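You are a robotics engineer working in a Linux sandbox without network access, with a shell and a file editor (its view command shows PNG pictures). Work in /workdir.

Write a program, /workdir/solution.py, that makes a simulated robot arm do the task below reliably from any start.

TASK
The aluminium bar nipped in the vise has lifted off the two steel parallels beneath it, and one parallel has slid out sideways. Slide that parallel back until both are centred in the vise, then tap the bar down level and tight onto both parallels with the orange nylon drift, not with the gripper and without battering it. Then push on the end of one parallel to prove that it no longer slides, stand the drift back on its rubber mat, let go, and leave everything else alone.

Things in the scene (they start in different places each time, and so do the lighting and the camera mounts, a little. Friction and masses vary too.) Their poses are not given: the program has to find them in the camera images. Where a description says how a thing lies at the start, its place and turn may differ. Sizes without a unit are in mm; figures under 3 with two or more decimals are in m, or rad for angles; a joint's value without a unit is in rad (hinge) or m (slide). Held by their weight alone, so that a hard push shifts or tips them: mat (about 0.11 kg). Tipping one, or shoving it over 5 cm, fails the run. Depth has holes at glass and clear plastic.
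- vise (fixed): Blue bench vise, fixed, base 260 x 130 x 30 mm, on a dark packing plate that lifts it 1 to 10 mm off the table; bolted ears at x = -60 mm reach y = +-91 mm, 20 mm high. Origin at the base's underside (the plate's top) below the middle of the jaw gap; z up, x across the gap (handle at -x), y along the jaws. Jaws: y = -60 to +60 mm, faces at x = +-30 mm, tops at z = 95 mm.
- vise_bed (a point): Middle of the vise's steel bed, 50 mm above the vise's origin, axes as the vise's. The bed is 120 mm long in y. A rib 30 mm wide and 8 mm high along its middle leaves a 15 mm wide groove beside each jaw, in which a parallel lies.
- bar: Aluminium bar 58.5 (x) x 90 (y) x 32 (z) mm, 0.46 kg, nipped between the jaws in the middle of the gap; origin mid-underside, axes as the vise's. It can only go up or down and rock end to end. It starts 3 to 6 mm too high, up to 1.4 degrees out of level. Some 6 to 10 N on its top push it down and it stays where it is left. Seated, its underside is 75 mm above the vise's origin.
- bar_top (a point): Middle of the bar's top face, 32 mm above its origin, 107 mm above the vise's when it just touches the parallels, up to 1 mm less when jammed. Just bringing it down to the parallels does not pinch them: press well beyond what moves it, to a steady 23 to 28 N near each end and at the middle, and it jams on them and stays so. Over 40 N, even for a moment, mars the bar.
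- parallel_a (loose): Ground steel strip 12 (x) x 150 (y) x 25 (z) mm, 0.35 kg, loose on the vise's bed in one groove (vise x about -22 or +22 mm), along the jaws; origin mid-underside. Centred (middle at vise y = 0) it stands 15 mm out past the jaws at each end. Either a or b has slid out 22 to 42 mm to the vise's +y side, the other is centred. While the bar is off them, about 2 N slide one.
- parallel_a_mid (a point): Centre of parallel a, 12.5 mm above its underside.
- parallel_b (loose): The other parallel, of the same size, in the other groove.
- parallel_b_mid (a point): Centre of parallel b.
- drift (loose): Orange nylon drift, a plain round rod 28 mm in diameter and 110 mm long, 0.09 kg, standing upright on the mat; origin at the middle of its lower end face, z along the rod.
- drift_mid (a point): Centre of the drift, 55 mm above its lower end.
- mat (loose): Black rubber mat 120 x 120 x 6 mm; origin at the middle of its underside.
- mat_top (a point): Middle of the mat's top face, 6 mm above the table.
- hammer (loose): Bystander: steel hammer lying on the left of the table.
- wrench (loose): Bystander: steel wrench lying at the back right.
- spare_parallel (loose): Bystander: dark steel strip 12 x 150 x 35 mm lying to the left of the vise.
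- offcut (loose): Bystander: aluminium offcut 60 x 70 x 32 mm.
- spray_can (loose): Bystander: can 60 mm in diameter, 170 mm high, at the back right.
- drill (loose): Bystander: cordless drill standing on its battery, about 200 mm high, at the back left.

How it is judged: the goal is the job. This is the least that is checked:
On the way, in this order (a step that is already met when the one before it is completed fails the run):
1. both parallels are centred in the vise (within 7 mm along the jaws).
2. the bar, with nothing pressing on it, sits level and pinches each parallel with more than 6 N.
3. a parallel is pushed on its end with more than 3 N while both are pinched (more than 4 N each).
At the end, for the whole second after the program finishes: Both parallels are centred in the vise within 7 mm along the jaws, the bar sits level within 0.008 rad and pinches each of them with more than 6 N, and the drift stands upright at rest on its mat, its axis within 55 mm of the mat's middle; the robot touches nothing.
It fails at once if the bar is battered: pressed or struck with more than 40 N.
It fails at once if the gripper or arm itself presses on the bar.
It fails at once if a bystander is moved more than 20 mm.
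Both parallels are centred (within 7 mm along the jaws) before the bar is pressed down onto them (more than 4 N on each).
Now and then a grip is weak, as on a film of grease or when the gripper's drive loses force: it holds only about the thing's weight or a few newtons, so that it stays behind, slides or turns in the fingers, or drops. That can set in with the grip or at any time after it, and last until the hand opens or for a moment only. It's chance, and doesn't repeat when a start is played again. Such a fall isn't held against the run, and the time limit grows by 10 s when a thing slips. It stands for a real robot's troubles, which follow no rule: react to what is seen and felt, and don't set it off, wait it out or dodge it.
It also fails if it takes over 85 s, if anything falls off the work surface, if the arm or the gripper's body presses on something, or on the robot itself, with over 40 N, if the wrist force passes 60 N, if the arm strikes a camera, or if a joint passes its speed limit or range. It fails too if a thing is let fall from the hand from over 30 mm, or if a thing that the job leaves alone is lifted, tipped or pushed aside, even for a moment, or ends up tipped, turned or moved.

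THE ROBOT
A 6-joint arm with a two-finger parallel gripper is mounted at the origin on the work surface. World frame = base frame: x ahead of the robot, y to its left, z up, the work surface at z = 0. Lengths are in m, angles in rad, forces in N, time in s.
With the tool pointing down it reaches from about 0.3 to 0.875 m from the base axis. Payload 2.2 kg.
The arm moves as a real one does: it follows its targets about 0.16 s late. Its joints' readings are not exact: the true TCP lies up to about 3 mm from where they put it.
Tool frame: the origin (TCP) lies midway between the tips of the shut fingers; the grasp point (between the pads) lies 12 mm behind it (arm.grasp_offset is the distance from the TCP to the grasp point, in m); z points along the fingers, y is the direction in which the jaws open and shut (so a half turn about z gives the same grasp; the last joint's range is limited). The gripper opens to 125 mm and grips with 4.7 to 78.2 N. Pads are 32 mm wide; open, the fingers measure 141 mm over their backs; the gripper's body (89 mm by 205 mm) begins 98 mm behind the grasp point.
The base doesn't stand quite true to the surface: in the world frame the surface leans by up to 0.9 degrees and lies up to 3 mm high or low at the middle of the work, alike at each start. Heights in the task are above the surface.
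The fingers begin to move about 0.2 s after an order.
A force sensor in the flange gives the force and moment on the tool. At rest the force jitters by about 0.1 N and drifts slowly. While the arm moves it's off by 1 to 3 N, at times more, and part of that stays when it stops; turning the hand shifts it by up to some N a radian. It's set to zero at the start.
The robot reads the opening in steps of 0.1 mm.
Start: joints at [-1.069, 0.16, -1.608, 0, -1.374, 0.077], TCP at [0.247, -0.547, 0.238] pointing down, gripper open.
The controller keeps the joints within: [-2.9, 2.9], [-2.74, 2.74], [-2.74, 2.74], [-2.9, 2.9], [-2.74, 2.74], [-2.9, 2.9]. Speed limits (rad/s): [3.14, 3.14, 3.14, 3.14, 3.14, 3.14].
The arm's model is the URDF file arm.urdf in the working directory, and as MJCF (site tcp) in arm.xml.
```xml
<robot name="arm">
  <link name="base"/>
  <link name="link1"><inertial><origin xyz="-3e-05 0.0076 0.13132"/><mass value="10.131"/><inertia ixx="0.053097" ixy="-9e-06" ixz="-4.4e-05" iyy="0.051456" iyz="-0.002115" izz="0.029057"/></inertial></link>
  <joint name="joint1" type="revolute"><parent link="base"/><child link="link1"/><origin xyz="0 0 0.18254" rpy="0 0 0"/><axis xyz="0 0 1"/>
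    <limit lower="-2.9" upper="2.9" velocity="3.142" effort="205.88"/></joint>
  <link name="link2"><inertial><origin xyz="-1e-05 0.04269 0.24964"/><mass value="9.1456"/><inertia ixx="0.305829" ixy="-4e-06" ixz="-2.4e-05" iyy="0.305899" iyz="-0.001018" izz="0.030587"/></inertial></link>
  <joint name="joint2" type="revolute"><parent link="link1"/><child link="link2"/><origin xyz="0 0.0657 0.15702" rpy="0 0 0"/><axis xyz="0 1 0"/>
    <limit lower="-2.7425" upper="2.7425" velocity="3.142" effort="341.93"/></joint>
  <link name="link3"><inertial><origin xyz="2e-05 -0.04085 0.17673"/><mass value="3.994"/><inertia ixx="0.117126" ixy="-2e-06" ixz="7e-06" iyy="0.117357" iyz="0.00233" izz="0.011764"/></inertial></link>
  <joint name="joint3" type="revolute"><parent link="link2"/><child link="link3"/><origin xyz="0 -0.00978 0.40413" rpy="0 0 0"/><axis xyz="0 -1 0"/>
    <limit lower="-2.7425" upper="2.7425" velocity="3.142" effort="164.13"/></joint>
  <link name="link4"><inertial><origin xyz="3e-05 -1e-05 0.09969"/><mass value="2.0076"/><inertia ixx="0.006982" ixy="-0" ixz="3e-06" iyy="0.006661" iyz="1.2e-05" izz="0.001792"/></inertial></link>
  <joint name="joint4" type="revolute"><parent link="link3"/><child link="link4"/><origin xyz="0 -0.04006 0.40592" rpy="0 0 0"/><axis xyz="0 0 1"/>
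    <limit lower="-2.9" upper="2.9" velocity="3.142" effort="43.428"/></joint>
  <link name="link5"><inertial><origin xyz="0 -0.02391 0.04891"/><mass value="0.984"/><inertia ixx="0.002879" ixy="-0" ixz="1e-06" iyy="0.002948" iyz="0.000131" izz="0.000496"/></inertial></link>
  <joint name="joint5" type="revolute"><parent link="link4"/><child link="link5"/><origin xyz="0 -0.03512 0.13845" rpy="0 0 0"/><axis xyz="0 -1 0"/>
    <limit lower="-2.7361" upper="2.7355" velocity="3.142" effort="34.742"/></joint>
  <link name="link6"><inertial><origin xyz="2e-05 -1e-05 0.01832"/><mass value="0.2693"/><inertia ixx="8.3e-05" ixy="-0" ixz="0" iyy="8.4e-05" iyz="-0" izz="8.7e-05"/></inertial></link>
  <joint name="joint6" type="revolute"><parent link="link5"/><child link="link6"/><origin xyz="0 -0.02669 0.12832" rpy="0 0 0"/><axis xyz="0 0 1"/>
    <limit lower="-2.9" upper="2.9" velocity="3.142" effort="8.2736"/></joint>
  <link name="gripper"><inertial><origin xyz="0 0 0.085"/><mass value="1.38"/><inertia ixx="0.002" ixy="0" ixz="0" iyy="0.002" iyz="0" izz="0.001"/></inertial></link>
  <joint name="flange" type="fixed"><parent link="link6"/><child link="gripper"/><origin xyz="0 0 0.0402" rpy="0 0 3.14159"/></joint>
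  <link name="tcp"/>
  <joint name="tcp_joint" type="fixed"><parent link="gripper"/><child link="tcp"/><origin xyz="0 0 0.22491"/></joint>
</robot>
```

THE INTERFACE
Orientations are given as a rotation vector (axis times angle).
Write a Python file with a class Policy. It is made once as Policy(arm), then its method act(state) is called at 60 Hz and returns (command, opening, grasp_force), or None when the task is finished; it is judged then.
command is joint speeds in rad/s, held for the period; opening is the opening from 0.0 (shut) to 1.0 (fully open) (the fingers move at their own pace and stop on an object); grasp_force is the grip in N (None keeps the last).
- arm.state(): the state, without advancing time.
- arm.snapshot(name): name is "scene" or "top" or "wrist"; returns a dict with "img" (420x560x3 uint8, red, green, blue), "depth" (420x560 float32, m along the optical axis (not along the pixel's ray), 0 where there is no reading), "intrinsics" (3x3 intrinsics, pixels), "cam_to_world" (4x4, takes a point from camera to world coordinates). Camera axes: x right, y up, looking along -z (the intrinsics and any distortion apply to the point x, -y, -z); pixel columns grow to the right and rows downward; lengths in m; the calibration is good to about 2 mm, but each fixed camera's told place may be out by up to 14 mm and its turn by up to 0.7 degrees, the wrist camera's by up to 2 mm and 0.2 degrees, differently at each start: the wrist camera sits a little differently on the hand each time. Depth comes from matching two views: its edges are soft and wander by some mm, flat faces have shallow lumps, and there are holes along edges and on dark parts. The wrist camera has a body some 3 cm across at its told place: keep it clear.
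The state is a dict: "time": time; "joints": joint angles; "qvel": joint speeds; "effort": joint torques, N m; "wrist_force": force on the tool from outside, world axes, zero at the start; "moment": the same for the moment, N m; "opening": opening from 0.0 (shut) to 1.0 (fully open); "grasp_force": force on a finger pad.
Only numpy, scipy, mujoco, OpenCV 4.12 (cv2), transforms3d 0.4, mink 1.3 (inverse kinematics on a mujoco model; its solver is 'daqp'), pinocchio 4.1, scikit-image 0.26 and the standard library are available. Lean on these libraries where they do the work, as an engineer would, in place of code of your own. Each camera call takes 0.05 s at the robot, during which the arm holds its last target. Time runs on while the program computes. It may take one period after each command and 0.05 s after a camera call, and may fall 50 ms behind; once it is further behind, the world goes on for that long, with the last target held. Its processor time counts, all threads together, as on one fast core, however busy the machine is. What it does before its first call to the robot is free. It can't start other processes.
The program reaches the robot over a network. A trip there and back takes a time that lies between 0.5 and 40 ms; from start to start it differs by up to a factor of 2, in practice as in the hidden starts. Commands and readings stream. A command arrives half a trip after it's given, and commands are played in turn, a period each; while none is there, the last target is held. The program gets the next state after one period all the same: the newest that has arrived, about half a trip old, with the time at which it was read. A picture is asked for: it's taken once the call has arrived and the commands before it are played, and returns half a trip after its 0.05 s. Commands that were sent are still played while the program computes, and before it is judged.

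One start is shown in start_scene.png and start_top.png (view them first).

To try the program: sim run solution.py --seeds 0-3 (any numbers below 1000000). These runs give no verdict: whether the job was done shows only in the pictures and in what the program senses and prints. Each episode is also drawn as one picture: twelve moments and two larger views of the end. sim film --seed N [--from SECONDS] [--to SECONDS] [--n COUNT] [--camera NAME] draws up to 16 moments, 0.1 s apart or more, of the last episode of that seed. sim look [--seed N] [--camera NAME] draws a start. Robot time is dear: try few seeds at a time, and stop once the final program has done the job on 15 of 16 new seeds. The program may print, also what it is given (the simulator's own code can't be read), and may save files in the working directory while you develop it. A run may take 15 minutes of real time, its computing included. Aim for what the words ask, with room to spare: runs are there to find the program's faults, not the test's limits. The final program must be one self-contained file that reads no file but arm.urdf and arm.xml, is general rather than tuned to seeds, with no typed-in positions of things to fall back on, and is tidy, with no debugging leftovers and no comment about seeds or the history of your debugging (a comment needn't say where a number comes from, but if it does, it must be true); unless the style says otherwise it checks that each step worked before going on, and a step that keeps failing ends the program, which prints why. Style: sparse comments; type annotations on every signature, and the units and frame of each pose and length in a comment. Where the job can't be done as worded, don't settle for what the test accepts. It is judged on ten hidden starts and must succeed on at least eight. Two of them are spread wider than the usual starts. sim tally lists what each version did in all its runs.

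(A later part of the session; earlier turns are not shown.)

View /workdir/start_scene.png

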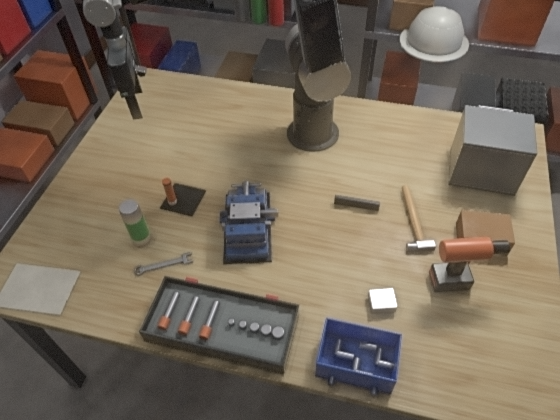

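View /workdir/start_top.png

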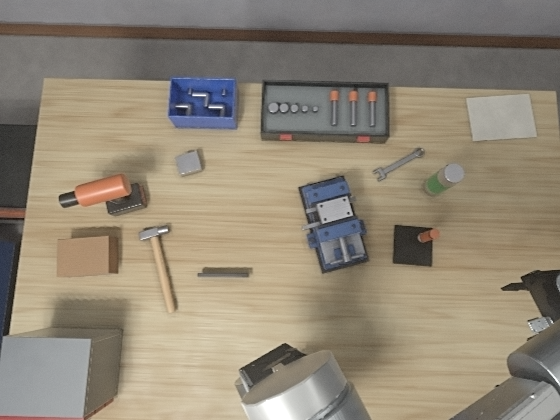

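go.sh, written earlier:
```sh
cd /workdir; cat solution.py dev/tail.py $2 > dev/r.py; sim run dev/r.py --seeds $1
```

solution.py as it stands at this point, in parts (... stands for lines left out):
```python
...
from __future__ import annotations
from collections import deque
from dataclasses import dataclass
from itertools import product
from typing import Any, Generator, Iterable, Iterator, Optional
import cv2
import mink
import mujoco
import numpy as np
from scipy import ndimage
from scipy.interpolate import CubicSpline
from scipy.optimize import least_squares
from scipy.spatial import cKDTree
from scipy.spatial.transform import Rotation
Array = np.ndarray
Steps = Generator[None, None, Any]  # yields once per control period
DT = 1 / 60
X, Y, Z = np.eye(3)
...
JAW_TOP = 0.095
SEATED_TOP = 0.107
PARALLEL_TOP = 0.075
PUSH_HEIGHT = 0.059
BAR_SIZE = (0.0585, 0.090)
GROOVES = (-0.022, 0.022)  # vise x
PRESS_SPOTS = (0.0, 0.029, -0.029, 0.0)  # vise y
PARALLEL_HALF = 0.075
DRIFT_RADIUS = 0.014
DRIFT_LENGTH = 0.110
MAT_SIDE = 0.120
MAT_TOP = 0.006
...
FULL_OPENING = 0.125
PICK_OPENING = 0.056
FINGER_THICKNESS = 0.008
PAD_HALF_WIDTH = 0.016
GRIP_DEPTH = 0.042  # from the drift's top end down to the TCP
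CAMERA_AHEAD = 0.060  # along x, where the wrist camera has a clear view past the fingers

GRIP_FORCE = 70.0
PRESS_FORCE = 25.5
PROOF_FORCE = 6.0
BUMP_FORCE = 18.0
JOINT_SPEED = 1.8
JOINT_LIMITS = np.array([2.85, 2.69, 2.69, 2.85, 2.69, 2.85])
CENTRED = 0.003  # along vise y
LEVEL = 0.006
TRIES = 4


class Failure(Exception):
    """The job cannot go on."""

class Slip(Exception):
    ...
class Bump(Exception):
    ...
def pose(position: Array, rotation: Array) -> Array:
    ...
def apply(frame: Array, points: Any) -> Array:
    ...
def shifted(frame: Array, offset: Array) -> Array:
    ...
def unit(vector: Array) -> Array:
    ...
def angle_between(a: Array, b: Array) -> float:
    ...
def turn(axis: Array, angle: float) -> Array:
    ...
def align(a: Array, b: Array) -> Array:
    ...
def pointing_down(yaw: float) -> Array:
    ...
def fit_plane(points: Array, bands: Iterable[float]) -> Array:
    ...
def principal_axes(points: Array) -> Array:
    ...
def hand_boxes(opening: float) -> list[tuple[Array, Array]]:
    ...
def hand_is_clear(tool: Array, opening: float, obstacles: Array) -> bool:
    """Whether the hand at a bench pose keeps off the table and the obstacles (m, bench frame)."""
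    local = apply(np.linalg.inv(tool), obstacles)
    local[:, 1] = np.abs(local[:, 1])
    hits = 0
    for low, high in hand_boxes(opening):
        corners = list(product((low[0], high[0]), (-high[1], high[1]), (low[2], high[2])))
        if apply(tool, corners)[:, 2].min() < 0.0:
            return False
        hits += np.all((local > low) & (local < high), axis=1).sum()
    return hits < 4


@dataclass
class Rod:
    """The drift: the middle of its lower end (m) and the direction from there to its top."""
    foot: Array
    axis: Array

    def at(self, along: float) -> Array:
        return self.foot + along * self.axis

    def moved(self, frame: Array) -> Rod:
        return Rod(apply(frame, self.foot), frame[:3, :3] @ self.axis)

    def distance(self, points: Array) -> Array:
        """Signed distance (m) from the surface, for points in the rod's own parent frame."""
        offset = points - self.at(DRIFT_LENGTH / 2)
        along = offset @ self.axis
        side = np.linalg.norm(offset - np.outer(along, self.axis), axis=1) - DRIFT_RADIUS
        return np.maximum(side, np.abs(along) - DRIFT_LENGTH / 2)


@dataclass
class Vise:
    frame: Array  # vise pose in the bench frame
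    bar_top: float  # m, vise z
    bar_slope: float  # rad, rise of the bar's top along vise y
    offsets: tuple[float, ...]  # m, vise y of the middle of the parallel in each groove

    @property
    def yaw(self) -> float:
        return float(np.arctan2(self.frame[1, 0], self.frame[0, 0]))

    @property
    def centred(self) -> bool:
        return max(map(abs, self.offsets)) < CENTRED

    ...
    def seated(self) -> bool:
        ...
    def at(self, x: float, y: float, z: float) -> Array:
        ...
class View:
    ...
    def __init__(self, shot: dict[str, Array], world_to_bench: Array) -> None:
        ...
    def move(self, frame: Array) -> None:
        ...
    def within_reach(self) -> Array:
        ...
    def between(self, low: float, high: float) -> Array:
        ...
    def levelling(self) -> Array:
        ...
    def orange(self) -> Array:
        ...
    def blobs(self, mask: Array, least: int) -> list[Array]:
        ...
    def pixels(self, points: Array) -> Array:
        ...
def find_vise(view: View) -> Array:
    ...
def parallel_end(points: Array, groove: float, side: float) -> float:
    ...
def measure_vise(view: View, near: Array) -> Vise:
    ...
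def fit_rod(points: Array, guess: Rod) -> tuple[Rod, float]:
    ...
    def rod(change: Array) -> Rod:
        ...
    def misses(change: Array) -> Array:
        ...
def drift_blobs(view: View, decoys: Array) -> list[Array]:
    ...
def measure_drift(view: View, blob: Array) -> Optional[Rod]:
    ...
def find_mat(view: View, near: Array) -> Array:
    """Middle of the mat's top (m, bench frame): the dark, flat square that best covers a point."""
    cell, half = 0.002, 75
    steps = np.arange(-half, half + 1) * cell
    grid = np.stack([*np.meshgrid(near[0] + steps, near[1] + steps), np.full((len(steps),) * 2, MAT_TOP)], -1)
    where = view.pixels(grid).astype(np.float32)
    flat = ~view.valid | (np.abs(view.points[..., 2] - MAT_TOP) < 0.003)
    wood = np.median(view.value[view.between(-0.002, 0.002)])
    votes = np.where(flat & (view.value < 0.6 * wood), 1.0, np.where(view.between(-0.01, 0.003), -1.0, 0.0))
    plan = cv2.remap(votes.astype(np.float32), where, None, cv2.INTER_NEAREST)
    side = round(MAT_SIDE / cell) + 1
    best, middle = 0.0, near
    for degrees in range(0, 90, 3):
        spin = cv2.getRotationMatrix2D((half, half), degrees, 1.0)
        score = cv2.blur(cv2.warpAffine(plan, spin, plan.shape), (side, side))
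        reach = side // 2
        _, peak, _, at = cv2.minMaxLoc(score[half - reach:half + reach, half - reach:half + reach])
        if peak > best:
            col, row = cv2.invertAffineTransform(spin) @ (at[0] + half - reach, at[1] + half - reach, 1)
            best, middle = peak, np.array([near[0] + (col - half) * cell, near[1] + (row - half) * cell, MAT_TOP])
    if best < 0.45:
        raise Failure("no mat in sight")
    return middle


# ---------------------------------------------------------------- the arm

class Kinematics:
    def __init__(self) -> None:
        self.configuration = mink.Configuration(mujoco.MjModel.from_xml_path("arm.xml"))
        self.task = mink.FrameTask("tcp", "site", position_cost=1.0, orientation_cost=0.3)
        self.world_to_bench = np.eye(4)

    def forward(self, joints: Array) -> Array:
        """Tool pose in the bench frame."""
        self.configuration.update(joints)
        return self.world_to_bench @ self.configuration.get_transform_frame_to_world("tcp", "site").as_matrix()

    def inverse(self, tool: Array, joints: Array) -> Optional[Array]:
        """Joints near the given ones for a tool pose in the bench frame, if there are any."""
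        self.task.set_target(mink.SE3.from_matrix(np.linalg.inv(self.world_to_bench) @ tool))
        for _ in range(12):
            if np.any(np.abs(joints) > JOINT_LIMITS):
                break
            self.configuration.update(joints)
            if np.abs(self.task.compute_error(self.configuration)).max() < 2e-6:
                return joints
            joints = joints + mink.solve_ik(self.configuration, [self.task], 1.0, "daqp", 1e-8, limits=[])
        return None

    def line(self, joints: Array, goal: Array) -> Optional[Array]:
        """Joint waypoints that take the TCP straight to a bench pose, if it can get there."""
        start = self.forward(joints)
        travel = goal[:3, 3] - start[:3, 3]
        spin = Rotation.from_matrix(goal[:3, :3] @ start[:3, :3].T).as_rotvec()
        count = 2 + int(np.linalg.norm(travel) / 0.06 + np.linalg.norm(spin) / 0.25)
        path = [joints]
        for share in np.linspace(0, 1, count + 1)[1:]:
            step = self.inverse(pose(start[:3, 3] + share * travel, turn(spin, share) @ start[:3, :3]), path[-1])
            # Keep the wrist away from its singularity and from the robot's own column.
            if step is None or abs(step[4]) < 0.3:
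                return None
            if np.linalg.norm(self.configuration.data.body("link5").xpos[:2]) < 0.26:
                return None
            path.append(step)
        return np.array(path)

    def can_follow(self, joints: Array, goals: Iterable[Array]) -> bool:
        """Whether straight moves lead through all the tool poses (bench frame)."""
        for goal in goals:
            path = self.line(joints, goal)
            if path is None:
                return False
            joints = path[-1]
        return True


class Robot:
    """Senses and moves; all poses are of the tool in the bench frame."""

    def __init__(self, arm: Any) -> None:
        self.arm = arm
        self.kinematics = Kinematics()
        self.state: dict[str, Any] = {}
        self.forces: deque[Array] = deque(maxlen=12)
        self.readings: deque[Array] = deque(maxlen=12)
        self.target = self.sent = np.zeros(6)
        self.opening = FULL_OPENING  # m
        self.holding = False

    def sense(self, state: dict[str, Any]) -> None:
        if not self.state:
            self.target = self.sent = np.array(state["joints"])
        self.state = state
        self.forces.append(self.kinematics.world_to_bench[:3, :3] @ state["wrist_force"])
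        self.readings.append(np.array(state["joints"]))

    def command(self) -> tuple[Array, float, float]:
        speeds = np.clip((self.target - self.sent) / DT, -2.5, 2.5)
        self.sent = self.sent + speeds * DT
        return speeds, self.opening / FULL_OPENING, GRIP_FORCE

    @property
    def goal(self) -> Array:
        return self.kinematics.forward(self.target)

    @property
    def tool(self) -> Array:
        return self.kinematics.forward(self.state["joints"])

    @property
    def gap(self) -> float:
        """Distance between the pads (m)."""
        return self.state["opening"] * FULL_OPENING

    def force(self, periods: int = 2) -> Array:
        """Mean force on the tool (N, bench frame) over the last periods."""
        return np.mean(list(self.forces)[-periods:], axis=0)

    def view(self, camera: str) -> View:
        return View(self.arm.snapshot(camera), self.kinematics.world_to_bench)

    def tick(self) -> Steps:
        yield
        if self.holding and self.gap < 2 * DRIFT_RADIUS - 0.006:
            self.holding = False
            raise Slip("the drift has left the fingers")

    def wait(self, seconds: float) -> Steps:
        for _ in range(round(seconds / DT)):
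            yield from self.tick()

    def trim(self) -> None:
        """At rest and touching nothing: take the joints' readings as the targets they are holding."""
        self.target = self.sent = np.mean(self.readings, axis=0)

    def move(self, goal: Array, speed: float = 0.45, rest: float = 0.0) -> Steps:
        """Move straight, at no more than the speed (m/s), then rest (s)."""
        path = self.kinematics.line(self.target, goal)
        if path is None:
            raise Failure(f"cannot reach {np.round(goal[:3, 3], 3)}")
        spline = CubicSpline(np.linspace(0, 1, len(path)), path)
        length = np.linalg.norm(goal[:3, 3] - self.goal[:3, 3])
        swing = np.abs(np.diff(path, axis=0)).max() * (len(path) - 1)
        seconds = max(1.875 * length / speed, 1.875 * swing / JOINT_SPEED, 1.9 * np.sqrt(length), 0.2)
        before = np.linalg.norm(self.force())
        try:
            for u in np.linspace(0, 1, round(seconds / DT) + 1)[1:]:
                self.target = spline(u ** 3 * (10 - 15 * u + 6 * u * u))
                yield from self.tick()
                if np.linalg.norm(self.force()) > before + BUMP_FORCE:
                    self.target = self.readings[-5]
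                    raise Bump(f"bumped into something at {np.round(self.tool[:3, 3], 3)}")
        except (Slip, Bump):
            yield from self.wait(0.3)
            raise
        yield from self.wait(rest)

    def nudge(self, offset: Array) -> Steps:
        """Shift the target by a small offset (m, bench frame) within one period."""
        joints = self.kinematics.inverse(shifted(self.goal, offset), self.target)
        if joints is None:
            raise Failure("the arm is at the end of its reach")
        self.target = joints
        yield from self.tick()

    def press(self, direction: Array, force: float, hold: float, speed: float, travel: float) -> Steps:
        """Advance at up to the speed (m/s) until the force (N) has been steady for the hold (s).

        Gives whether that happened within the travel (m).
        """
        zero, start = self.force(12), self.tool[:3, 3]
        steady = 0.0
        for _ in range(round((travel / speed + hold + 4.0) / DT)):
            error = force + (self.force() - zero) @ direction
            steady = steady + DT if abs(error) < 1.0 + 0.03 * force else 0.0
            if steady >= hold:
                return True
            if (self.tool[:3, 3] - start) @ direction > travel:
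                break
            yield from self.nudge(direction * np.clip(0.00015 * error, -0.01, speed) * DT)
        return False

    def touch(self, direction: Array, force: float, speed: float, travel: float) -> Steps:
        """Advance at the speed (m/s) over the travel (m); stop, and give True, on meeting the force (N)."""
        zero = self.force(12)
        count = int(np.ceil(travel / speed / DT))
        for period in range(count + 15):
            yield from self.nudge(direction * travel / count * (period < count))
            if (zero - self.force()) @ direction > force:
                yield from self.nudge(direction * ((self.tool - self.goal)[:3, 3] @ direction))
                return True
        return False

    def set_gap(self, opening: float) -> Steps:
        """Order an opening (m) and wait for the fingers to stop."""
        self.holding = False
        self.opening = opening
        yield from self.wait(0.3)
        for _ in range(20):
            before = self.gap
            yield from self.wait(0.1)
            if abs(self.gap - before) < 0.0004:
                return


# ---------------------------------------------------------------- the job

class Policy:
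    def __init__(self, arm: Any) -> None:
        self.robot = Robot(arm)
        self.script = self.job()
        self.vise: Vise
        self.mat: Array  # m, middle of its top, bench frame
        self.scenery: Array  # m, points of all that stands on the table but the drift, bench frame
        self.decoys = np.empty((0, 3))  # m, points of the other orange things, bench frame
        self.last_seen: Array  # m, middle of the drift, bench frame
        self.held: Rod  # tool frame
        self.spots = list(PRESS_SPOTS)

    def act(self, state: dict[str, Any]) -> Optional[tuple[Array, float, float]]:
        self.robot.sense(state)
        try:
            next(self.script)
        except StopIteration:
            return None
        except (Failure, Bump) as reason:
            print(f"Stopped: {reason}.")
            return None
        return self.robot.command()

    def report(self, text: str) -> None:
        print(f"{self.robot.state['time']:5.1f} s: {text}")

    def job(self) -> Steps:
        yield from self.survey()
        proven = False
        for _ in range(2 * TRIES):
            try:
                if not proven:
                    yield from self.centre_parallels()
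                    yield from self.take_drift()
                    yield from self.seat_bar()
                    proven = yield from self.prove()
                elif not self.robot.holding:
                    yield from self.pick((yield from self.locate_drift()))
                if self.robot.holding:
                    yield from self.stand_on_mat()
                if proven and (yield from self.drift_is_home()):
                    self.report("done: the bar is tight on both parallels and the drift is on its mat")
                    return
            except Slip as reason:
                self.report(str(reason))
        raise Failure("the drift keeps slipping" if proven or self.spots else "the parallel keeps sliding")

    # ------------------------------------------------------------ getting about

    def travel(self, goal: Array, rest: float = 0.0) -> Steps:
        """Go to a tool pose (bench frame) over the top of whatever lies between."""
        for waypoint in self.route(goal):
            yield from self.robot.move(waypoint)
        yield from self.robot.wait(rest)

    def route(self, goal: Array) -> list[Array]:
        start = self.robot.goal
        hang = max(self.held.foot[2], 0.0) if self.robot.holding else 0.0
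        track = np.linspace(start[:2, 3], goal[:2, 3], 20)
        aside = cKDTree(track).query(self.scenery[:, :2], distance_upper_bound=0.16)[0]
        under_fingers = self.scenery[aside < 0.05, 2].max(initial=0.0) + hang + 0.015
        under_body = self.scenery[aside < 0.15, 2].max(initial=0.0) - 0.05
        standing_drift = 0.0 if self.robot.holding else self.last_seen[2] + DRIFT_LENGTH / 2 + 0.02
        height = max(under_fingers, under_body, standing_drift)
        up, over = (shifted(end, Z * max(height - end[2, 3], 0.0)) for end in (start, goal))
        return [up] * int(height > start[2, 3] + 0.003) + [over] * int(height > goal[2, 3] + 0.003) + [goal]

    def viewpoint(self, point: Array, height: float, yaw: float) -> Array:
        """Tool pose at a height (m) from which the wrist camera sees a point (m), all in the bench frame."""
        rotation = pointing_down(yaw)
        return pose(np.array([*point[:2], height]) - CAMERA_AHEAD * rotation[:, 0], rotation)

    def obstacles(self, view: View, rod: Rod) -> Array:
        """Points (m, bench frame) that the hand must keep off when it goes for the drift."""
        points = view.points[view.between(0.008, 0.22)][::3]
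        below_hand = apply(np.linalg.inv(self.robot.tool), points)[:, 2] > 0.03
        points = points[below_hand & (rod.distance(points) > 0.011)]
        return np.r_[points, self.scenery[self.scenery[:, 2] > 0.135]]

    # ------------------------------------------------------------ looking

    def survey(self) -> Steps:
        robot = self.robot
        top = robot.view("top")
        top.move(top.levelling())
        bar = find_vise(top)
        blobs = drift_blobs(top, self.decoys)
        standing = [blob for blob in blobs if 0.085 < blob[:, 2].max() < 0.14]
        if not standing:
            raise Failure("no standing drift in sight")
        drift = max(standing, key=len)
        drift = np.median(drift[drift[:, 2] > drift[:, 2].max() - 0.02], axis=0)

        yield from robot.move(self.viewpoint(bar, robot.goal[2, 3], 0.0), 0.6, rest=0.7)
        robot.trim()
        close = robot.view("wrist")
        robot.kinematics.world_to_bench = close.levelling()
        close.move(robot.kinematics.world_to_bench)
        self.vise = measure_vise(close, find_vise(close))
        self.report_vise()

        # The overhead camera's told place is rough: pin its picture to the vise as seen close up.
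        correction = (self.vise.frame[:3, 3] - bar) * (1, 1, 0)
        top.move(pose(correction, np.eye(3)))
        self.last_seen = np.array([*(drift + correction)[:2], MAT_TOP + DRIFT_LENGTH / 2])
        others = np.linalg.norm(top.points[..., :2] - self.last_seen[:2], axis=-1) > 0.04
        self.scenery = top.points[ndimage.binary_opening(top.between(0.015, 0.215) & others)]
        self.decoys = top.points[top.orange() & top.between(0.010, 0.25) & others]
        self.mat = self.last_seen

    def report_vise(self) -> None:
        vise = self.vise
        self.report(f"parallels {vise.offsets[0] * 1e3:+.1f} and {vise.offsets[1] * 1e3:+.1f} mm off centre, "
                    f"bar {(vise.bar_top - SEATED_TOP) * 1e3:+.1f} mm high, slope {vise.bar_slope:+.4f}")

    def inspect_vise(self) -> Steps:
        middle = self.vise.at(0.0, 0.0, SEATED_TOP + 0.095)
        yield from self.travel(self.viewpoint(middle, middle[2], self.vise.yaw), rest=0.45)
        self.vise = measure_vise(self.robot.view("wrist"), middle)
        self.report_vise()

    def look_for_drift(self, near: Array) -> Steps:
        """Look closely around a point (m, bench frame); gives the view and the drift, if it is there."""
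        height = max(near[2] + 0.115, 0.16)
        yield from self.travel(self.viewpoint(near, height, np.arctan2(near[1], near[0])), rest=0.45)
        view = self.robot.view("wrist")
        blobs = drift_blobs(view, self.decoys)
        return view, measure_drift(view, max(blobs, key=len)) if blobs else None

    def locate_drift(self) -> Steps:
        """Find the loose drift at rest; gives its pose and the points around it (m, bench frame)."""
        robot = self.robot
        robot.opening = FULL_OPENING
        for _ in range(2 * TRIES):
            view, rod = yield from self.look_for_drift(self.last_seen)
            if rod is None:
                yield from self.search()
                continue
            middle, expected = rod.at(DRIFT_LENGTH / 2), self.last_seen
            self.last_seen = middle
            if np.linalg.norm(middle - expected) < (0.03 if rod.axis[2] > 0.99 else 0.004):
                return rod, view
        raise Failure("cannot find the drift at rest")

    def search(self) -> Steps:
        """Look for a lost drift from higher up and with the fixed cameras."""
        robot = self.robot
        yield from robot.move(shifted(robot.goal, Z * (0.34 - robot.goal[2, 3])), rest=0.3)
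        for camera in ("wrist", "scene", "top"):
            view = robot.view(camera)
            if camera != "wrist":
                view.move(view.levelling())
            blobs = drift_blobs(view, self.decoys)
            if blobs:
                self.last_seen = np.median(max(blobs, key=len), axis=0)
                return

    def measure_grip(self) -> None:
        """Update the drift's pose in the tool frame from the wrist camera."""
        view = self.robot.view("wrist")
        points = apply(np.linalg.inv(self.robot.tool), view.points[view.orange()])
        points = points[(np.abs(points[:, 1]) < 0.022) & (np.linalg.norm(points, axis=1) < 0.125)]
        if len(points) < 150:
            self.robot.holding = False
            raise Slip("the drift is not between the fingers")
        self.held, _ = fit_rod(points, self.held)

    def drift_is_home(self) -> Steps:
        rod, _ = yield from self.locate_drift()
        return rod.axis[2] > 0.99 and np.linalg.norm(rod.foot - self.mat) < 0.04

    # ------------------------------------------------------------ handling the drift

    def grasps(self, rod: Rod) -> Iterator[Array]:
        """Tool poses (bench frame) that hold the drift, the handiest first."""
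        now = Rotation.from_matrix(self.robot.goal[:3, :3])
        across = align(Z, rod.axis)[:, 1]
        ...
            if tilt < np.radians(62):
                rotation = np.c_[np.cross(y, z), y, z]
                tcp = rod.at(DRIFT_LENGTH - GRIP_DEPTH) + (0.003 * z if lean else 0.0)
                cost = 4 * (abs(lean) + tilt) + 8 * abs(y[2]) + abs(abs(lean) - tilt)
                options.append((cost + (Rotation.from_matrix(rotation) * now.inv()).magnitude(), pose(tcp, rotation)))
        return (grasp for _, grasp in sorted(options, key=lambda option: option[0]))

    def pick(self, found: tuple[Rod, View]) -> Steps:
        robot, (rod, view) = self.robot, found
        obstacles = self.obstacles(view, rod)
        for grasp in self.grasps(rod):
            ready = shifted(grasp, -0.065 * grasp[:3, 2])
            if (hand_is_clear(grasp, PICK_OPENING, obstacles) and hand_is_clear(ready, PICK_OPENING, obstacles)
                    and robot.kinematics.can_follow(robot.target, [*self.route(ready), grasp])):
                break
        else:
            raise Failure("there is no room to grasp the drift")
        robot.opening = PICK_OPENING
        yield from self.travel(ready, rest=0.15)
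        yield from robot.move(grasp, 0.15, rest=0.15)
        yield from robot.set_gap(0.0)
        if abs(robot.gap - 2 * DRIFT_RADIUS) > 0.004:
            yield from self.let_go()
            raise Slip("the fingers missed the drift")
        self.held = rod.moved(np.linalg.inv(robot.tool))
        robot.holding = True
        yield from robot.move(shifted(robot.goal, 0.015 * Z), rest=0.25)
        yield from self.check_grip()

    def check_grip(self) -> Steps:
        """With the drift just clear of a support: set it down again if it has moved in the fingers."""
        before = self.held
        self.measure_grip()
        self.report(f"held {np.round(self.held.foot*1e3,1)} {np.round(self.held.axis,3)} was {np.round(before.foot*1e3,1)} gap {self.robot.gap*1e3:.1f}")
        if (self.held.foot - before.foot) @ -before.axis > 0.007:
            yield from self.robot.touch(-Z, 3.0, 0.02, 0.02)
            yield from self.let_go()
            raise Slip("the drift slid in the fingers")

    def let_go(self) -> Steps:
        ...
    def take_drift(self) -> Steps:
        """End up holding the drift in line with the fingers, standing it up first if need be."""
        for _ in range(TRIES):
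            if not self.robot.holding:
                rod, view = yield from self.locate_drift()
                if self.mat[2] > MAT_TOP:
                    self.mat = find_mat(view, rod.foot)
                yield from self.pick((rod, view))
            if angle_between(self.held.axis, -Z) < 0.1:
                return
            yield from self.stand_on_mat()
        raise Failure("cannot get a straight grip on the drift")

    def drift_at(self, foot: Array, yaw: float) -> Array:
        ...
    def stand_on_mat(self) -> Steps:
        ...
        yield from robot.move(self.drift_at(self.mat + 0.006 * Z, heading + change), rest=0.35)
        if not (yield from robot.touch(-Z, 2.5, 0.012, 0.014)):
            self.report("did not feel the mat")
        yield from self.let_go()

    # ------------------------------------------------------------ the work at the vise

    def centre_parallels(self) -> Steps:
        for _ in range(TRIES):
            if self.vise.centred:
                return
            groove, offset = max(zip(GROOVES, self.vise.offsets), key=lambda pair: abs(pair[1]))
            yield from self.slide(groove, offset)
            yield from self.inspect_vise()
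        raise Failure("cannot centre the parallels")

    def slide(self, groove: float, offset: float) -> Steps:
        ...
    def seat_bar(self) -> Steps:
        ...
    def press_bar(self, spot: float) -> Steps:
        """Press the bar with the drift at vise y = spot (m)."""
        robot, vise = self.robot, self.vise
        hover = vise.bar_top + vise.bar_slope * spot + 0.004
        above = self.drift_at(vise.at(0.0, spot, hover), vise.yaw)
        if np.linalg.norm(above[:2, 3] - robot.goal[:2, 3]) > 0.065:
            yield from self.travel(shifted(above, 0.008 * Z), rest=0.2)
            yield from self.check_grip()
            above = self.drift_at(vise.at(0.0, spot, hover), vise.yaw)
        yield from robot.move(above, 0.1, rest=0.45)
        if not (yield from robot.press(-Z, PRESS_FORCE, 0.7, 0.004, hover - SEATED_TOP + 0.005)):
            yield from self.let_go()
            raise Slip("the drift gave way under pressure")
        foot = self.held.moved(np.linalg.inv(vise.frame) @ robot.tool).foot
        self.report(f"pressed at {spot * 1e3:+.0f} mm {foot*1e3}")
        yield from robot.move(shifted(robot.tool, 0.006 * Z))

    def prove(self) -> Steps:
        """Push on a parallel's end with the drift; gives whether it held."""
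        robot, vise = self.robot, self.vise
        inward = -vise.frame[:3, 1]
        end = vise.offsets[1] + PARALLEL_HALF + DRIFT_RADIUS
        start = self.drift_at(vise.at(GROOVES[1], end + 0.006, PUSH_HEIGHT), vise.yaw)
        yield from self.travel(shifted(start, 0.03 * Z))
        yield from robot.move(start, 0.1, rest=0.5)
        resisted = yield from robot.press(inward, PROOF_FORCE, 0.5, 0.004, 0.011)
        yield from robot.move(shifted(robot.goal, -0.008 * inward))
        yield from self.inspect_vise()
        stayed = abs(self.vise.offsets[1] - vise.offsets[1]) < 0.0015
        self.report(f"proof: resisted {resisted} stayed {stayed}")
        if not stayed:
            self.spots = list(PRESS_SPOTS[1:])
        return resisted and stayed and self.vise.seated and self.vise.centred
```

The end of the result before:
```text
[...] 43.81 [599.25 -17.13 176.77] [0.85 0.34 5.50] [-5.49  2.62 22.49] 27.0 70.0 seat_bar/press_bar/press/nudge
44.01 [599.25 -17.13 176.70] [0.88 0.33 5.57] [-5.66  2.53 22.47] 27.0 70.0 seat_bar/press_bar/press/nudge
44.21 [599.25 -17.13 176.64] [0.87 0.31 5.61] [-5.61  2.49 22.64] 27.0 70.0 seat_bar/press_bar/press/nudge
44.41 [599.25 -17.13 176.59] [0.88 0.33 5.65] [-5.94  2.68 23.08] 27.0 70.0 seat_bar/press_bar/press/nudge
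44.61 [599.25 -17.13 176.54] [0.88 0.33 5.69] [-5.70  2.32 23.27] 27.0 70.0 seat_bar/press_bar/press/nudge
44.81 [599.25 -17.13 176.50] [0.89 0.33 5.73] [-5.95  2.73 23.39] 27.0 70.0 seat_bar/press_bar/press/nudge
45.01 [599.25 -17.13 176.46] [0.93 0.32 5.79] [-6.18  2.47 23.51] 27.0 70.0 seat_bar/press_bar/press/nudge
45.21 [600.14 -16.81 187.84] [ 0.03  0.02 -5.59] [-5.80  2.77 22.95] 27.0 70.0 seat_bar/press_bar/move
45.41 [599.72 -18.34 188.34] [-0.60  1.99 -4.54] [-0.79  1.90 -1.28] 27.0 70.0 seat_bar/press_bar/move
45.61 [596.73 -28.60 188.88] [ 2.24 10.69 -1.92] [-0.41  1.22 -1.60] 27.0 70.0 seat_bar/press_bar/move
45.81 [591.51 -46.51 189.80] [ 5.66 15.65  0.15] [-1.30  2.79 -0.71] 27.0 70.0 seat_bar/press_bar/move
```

```bash
cd /workdir; python - <<'E'
s=open('solution.py').read()
def rep(a,b):
    global s
    assert s.count(a)==1,(a,s.count(a)); s=s.replace(a,b)
rep('''            error = force + (self.force() - zero) @ direction
''','''            felt = self.force() - zero
            error = force + felt @ direction
''')
rep('''            yield from self.nudge(direction * np.clip(0.00015 * error, -0.01, speed) * DT)
''','''            sideways = (felt - direction * (felt @ direction)) * (force - error > 10.0)
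            yield from self.nudge((direction * min(ADMITTANCE * error, speed) + ADMITTANCE * sideways) * DT)
''')
rep("JOINT_SPEED = 1.8","ADMITTANCE = 0.00045  # m/s per N of force error\nJOINT_SPEED = 1.8")
rep("PROOF_FORCE = 6.0","PROOF_FORCE = 5.5")
rep("CENTRED = 0.003  # along vise y\nLEVEL = 0.006","CENTRED = 0.003  # along vise y, before pressing\nSTILL_CENTRED = 0.0055\nLEVEL = 0.007")
rep('''    def centred(self) -> bool:
        return max(map(abs, self.offsets)) < CENTRED''','''    def off_centre(self) -> float:
        return max(map(abs, self.offsets))''')
rep('''        proven = False
        for _ in range(2 * TRIES):
            try:
                if not proven:
                    yield from self.centre_parallels()
                    yield from self.take_drift()
                    yield from self.seat_bar()
                    proven = yield from self.prove()
                elif not self.robot.holding:
                    yield from self.pick((yield from self.locate_drift()))
                if self.robot.holding:
                    yield from self.stand_on_mat()
                if proven and (yield from self.drift_is_home()):
''','''        yield from self.centre_parallels(CENTRED)
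        proven = False
        for _ in range(2 * TRIES):
            try:
                if not proven:
                    yield from self.centre_parallels(STILL_CENTRED)
                    yield from self.take_drift()
                    yield from self.seat_bar()
                    proven = yield from self.prove()
                    if not proven:
                        continue
                if self.robot.holding:
                    yield from self.stand_on_mat()
                rod, view = yield from self.locate_drift()
                if rod.axis[2] < 0.99 or np.linalg.norm(rod.foot - self.mat) > 0.04:
                    yield from self.pick(rod, view)
                else:
''')
a=s.index("    def drift_is_home");b=s.index("    # ------------------------------------------------------------ handling");s=s[:a]+s[b:]
rep('''    def pick(self, found: tuple[Rod, View]) -> Steps:
        robot, (rod, view) = self.robot, found''','''    def pick(self, rod: Rod, view: View) -> Steps:
        robot = self.robot''')
rep("self.pick((rod, view))","self.pick(rod, view)")
rep('''    def centre_parallels(self) -> Steps:
        for _ in range(TRIES):
            if self.vise.centred:
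                return
''','''    def centre_parallels(self, tolerance: float) -> Steps:
        for _ in range(TRIES):
            if self.vise.off_centre < tolerance:
                return
            if self.robot.holding:
                yield from self.stand_on_mat()
''')
rep("self.vise.seated and self.vise.centred","self.vise.seated and self.vise.off_centre < STILL_CENTRED")
rep('''        self.held, _ = fit_rod(points, self.held)
''','''        fitted, _ = fit_rod(points, self.held)
        self.report(f"fit {np.round(fitted.foot*1e3,1)} {np.round(fitted.axis,3)} gf {self.robot.state['grasp_force']:.0f} gap {self.robot.gap*1e3:.1f}")
        # The pads keep the drift in their mid-plane, and small leans are within the depth's noise.
        axis = unit(fitted.axis * (1, 0, 1))
        if angle_between(axis, self.held.axis) < 0.06:
            axis = self.held.axis
        self.held = Rod(fitted.at(DRIFT_LENGTH) * (1, 0, 1) - DRIFT_LENGTH * axis, axis)
''')
rep('''        self.report(f"held {np.round(self.held.foot*1e3,1)} {np.round(self.held.axis,3)} was {np.round(before.foot*1e3,1)} gap {self.robot.gap*1e3:.1f}")
''','')
rep('''            yield from self.check_grip()
            above = self.drift_at(vise.at(0.0, spot, hover), vise.yaw)
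        yield from robot.move(above, 0.1, rest=0.45)
        if not (yield from robot.press(-Z, PRESS_FORCE, 0.7, 0.004, hover - SEATED_TOP + 0.005)):''','''        yield from self.check_grip()
        yield from robot.move(self.drift_at(vise.at(0.0, spot, hover), vise.yaw), 0.12, rest=0.45)
        if not (yield from robot.press(-Z, PRESS_FORCE, 0.6, 0.009, hover - SEATED_TOP + 0.006)):''')
rep('''        yield from robot.move(shifted(robot.tool, 0.006 * Z))
''','''        vise.bar_top, vise.bar_slope = min(vise.bar_top, SEATED_TOP), 0.0
        yield from robot.move(shifted(robot.tool, 0.005 * Z), rest=0.15)
''')
rep("hang + 0.015","hang + 0.018")
rep("PROOF_FORCE, 0.5, 0.004, 0.011","PROOF_FORCE, 0.5, 0.006, 0.011")
rep('''            yield from self.nudge((direction * min(ADMITTANCE * error, speed)''','''            yield from self.nudge((direction * min(gain * error, speed)''')
rep('''        steady = 0.0
''','''        gain, steady = ADMITTANCE, 0.0
''')
rep('''        self.vise = measure_vise(self.robot.view("wrist"), middle)
        self.report_vise()
''','''        for _ in range(3):
            self.vise = measure_vise(self.robot.view("wrist"), middle)
            self.report_vise()
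''')
open('solution.py','w').write(s)
E
sh dev/go.sh 1-3
```

```text
seed 1: ran (85.46 s, 0.14 s of it while the program computed)
  peaks (forces smoothed over 0.04 s; joint_speed as a share of its limit): {'wrist_N': 24.89, 'joint_speed': 0.43}
  printed:
      2.7 s: parallels +28.4 and -0.7 mm off centre, bar +4.6 mm high, slope -0.0124
      8.4 s: parallels +1.7 and -0.3 mm off centre, bar +4.6 mm high, slope -0.0064
      8.4 s: parallels +2.7 and -0.8 mm off centre, bar +4.6 mm high, slope -0.0071
      8.4 s: parallels +1.6 and +0.0 mm off centre, bar +4.7 mm high, slope -0.0094
     12.7 s: fit [-0.9  1.2 68.1] [-0.009 -0.03  -1.   ] gf 70 gap 27.1
     15.0 s: fit [ 0.2 -1.1 68.4] [-0.021 -0.005 -1.   ] gf 70 gap 27.1
     18.5 s: pressed at +0 mm [  1.49115723  -0.2391144  106.32410689]
     18.8 s: fit [-1.   0.9 68.3] [-0.012 -0.024 -1.   ] gf 70 gap 27.1
     22.0 s: pressed at +29 mm [  1.67833042  29.0115961  106.07419052]
     22.3 s: fit [-1.5 -0.7 68.3] [-0.006 -0.009 -1.   ] gf 70 gap 27.1
     25.9 s: pressed at -29 mm [  1.44175669 -29.38811128 106.43135398]
     26.2 s: fit [-0.9 -0.5 68.4] [-0.01  -0.009 -1.   ] gf 70 gap 27.1
     29.3 s: pressed at +0 mm [  1.51694328  -0.12644992 106.27244128]
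     31.1 s: parallels +1.4 and -0.5 mm off centre, bar -0.3 mm high, slope +0.0006
     31.1 s: parallels +1.9 and +0.3 mm off centre, bar -0.4 mm high, slope +0.0022
     31.1 s: parallels +1.4 and +0.3 mm off centre, bar -0.4 mm high, slope +0.0020
     41.8 s: parallels +2.4 and -2.1 mm off centre, bar -0.4 mm high, slope +0.0011
     41.8 s: parallels +2.0 and -3.1 mm off centre, bar -0.3 mm high, slope +0.0015
     41.8 s: parallels +2.4 and -3.4 mm off centre, bar -0.4 mm high, slope +0.0015
     41.8 s: proof: resisted False stayed False
     43.1 s: fit [-0.9 -0.8 68.3] [-0.012 -0.008 -1.   ] gf 70 gap 27.1
     45.9 s: pressed at +29 mm [  1.8248023   29.03849803 106.08652672]
     46.3 s: fit [-1.7 -0.6 68.4] [-0.005 -0.01  -1.   ] gf 70 gap 27.1
     49.8 s: pressed at -29 mm [  1.36005894 -29.27506553 106.33732066]
     50.2 s: fit [-0.7  0.7 68.4] [-0.014 -0.017 -1.   ] gf 70 gap 27.1
     53.2 s: pressed at +0 mm [  1.55995501  -0.1986069  106.282407  ]
     55.0 s: parallels +1.6 and -2.7 mm off centre, bar -0.4 mm high, slope +0.0011
     55.0 s: parallels +2.6 and -3.0 mm off centre, bar -0.4 mm high, slope +0.0023
     55.0 s: parallels +1.8 and -3.0 mm off centre, bar -0.4 mm high, slope +0.0016
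     65.5 s: parallels +2.7 and -6.3 mm off centre, bar -0.4 mm high, slope +0.0002
     65.5 s: parallels +1.7 and -6.8 mm off centre, bar -0.4 mm high, slope +0.0026
     65.5 s: parallels +1.4 and -6.4 mm off centre, bar -0.4 mm high, slope -0.0007
     65.5 s: proof: resisted False stayed False
     67.8 s: fit [-1.2  0.1 68.2] [-0.005 -0.018 -1.   ] gf 70 gap 27.1
     75.0 s: parallels +1.8 and +2.0 mm off centre, bar -0.4 mm high, slope +0.0014
     75.0 s: parallels +1.3 and +0.9 mm off centre, bar -0.3 mm high, slope +0.0010
     75.0 s: parallels +2.3 and +1.4 mm off centre, bar -0.4 mm high, slope +0.0005
     79.3 s: fit [-1.1  0.5 68.2] [-0.007 -0.02  -1.   ] gf 70 gap 27.1
     81.8 s: fit [-0.8 -0.5 68.3] [-0.01 -0.01 -1.  ] gf 70 gap 27.1
    /workdir/data/r_d453f6.pkl
seed 2: ran (68.29 s, 0.08 s of it while the program computed)
  peaks (forces smoothed over 0.04 s; joint_speed as a share of its limit): {'wrist_N': 24.64, 'joint_speed': 0.39}
  printed:
      2.5 s: parallels +36.4 and -0.2 mm off centre, bar +3.4 mm high, slope -0.0038
      8.6 s: parallels +0.5 and -0.7 mm off centre, bar +3.4 mm high, slope -0.0036
      8.6 s: parallels -0.3 and -0.9 mm off centre, bar +3.3 mm high, slope -0.0034
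      8.6 s: parallels -0.1 and +0.3 mm off centre, bar +3.4 mm high, slope -0.0038
     12.9 s: fit [-1.1  1.2 69.1] [-0.006 -0.008 -1.   ] gf 70 gap 27.0
     15.1 s: fit [ 0.9  2.7 69.1] [-0.028 -0.019 -0.999] gf 70 gap 27.0
     18.5 s: pressed at +0 mm [  1.23512455   0.47732929 105.36178764]
     18.8 s: fit [-0.1  3.3 69. ] [-0.016 -0.021 -1.   ] gf 70 gap 27.0
     22.1 s: pressed at +29 mm [  1.48874658  29.78646433 105.33161753]
     22.4 s: fit [ 0.   3.1 69.1] [-0.016 -0.024 -1.   ] gf 70 gap 27.0
     26.1 s: pressed at -29 mm [  0.95894891 -28.81855897 105.45495196]
     26.4 s: fit [-1.9  2.6 69.1] [ 0.001 -0.021 -1.   ] gf 70 gap 27.0
     29.6 s: pressed at +0 mm [  0.80115323   0.42234425 105.4388558 ]
     31.1 s: parallels +0.1 and -1.3 mm off centre, bar -0.4 mm high, slope +0.0023
     31.1 s: parallels -0.3 and -0.6 mm off centre, bar -0.5 mm high, slope +0.0022
     31.1 s: parallels -0.8 and -0.7 mm off centre, bar -0.4 mm high, slope +0.0025
     39.6 s: parallels +0.3 and -1.9 mm off centre, bar -0.5 mm high, slope +0.0022
     39.6 s: parallels -0.2 and -1.3 mm off centre, bar -0.4 mm high, slope +0.0034
     39.6 s: parallels -0.4 and -2.6 mm off centre, bar -0.5 mm high, slope +0.0019
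     39.6 s: proof: resisted True stayed False
     40.7 s: fit [ 0.5  2.9 69. ] [-0.023 -0.025 -0.999] gf 70 gap 27.0
     43.6 s: pressed at +29 mm [  1.34394709  29.73610501 105.31959114]
     43.9 s: fit [ 0.6  4.8 69. ] [-0.021 -0.048 -0.999] gf 70 gap 27.0
     47.5 s: pressed at -29 mm [  0.95592586 -28.74033011 105.42268748]
     47.9 s: fit [-1.7  3.1 69.1] [-0.    -0.024 -1.   ] gf 70 gap 27.0
     50.9 s: pressed at +0 mm [  0.76458605   0.51517501 105.43155889]
     52.5 s: parallels +0.5 and -2.1 mm off centre, bar -0.5 mm high, slope +0.0032
     52.5 s: parallels -0.2 and -1.7 mm off centre, bar -0.5 mm high, slope +0.0019
     52.5 s: parallels -0.4 and -1.8 mm off centre, bar -0.5 mm high, slope +0.0031
     61.0 s: parallels -0.3 and -2.8 mm off centre, bar -0.5 mm high, slope +0.0018
     61.0 s: parallels +0.1 and -3.1 mm off centre, bar -0.4 mm high, slope +0.0032
     61.0 s: parallels +0.2 and -3.2 mm off centre, bar -0.5 mm high, slope +0.0005
     61.0 s: proof: resisted True stayed True
     63.4 s: fit [-1.3  0.8 69.1] [-0.002 -0.004 -1.   ] gf 70 gap 27.0
     66.9 s: done: the bar is tight on both parallels and the drift is on its mat
    /workdir/data/r_1da7be.pkl
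seed 3: ran (44.54 s, 0.06 s of it while the program computed)
  peaks (forces smoothed over 0.04 s; joint_speed as a share of its limit): {'wrist_N': 24.71, 'joint_speed': 0.5}
  printed:
      2.2 s: parallels +28.9 and +0.6 mm off centre, bar +4.5 mm high, slope -0.0043
      7.9 s: parallels +1.5 and +0.9 mm off centre, bar +4.5 mm high, slope -0.0045
      7.9 s: parallels +0.9 and +1.4 mm off centre, bar +4.5 mm high, slope -0.0022
      7.9 s: parallels +0.1 and +1.2 mm off centre, bar +4.6 mm high, slope -0.0042
     11.9 s: fit [-0.7  0.9 68.4] [-0.003 -0.009 -1.   ] gf 70 gap 27.1
     13.8 s: fit [ 0.1  0.7 68.5] [-0.012 -0.004 -1.   ] gf 70 gap 27.1
     17.3 s: pressed at +0 mm [  0.73816783   0.32840267 104.60343532]
     17.6 s: fit [-1.1 -0.3 67. ] [ 0.001  0.006 -1.   ] gf 70 gap 27.0
     20.6 s: pressed at +29 mm [  0.73716361  29.59588155 105.96607218]
     20.9 s: fit [-0.9  0.4 67.1] [-0.  0. -1.] gf 70 gap 27.0
     24.5 s: pressed at -29 mm [  0.91376294 -28.85967992 106.05136854]
     24.8 s: fit [-0.5 -0.5 67.1] [-0.005  0.008 -1.   ] gf 70 gap 27.0
     27.9 s: pressed at +0 mm [1.30180569e+00 1.04421677e-01 1.06065836e+02]
     29.4 s: parallels +1.4 and +0.6 mm off centre, bar -0.4 mm high, slope +0.0026
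     29.4 s: parallels +0.8 and +0.8 mm off centre, bar -0.5 mm high, slope -0.0004
     29.4 s: parallels -0.8 and +1.3 mm off centre, bar -0.4 mm high, slope +0.0002
     37.7 s: parallels +0.7 and +0.4 mm off centre, bar -0.4 mm high, slope +0.0025
     37.7 s: parallels +1.0 and +0.2 mm off centre, bar -0.4 mm high, slope +0.0024
     37.7 s: parallels +0.3 and +0.2 mm off centre, bar -0.4 mm high, slope +0.0023
     37.7 s: proof: resisted True stayed True
     39.6 s: fit [-0.7 -0.5 67.1] [-0.001  0.01  -1.   ] gf 70 gap 27.0
     43.1 s: done: the bar is tight on both parallels and the drift is on its mat
    /workdir/data/r_d0f8cc.pkl
seed 1 drawn, picture: /workdir/pics/film_11_1.png
seed 2 drawn, picture: /workdir/pics/film_11_2.png
seed 3 drawn, picture: /workdir/pics/film_11_3.png
3 run
```

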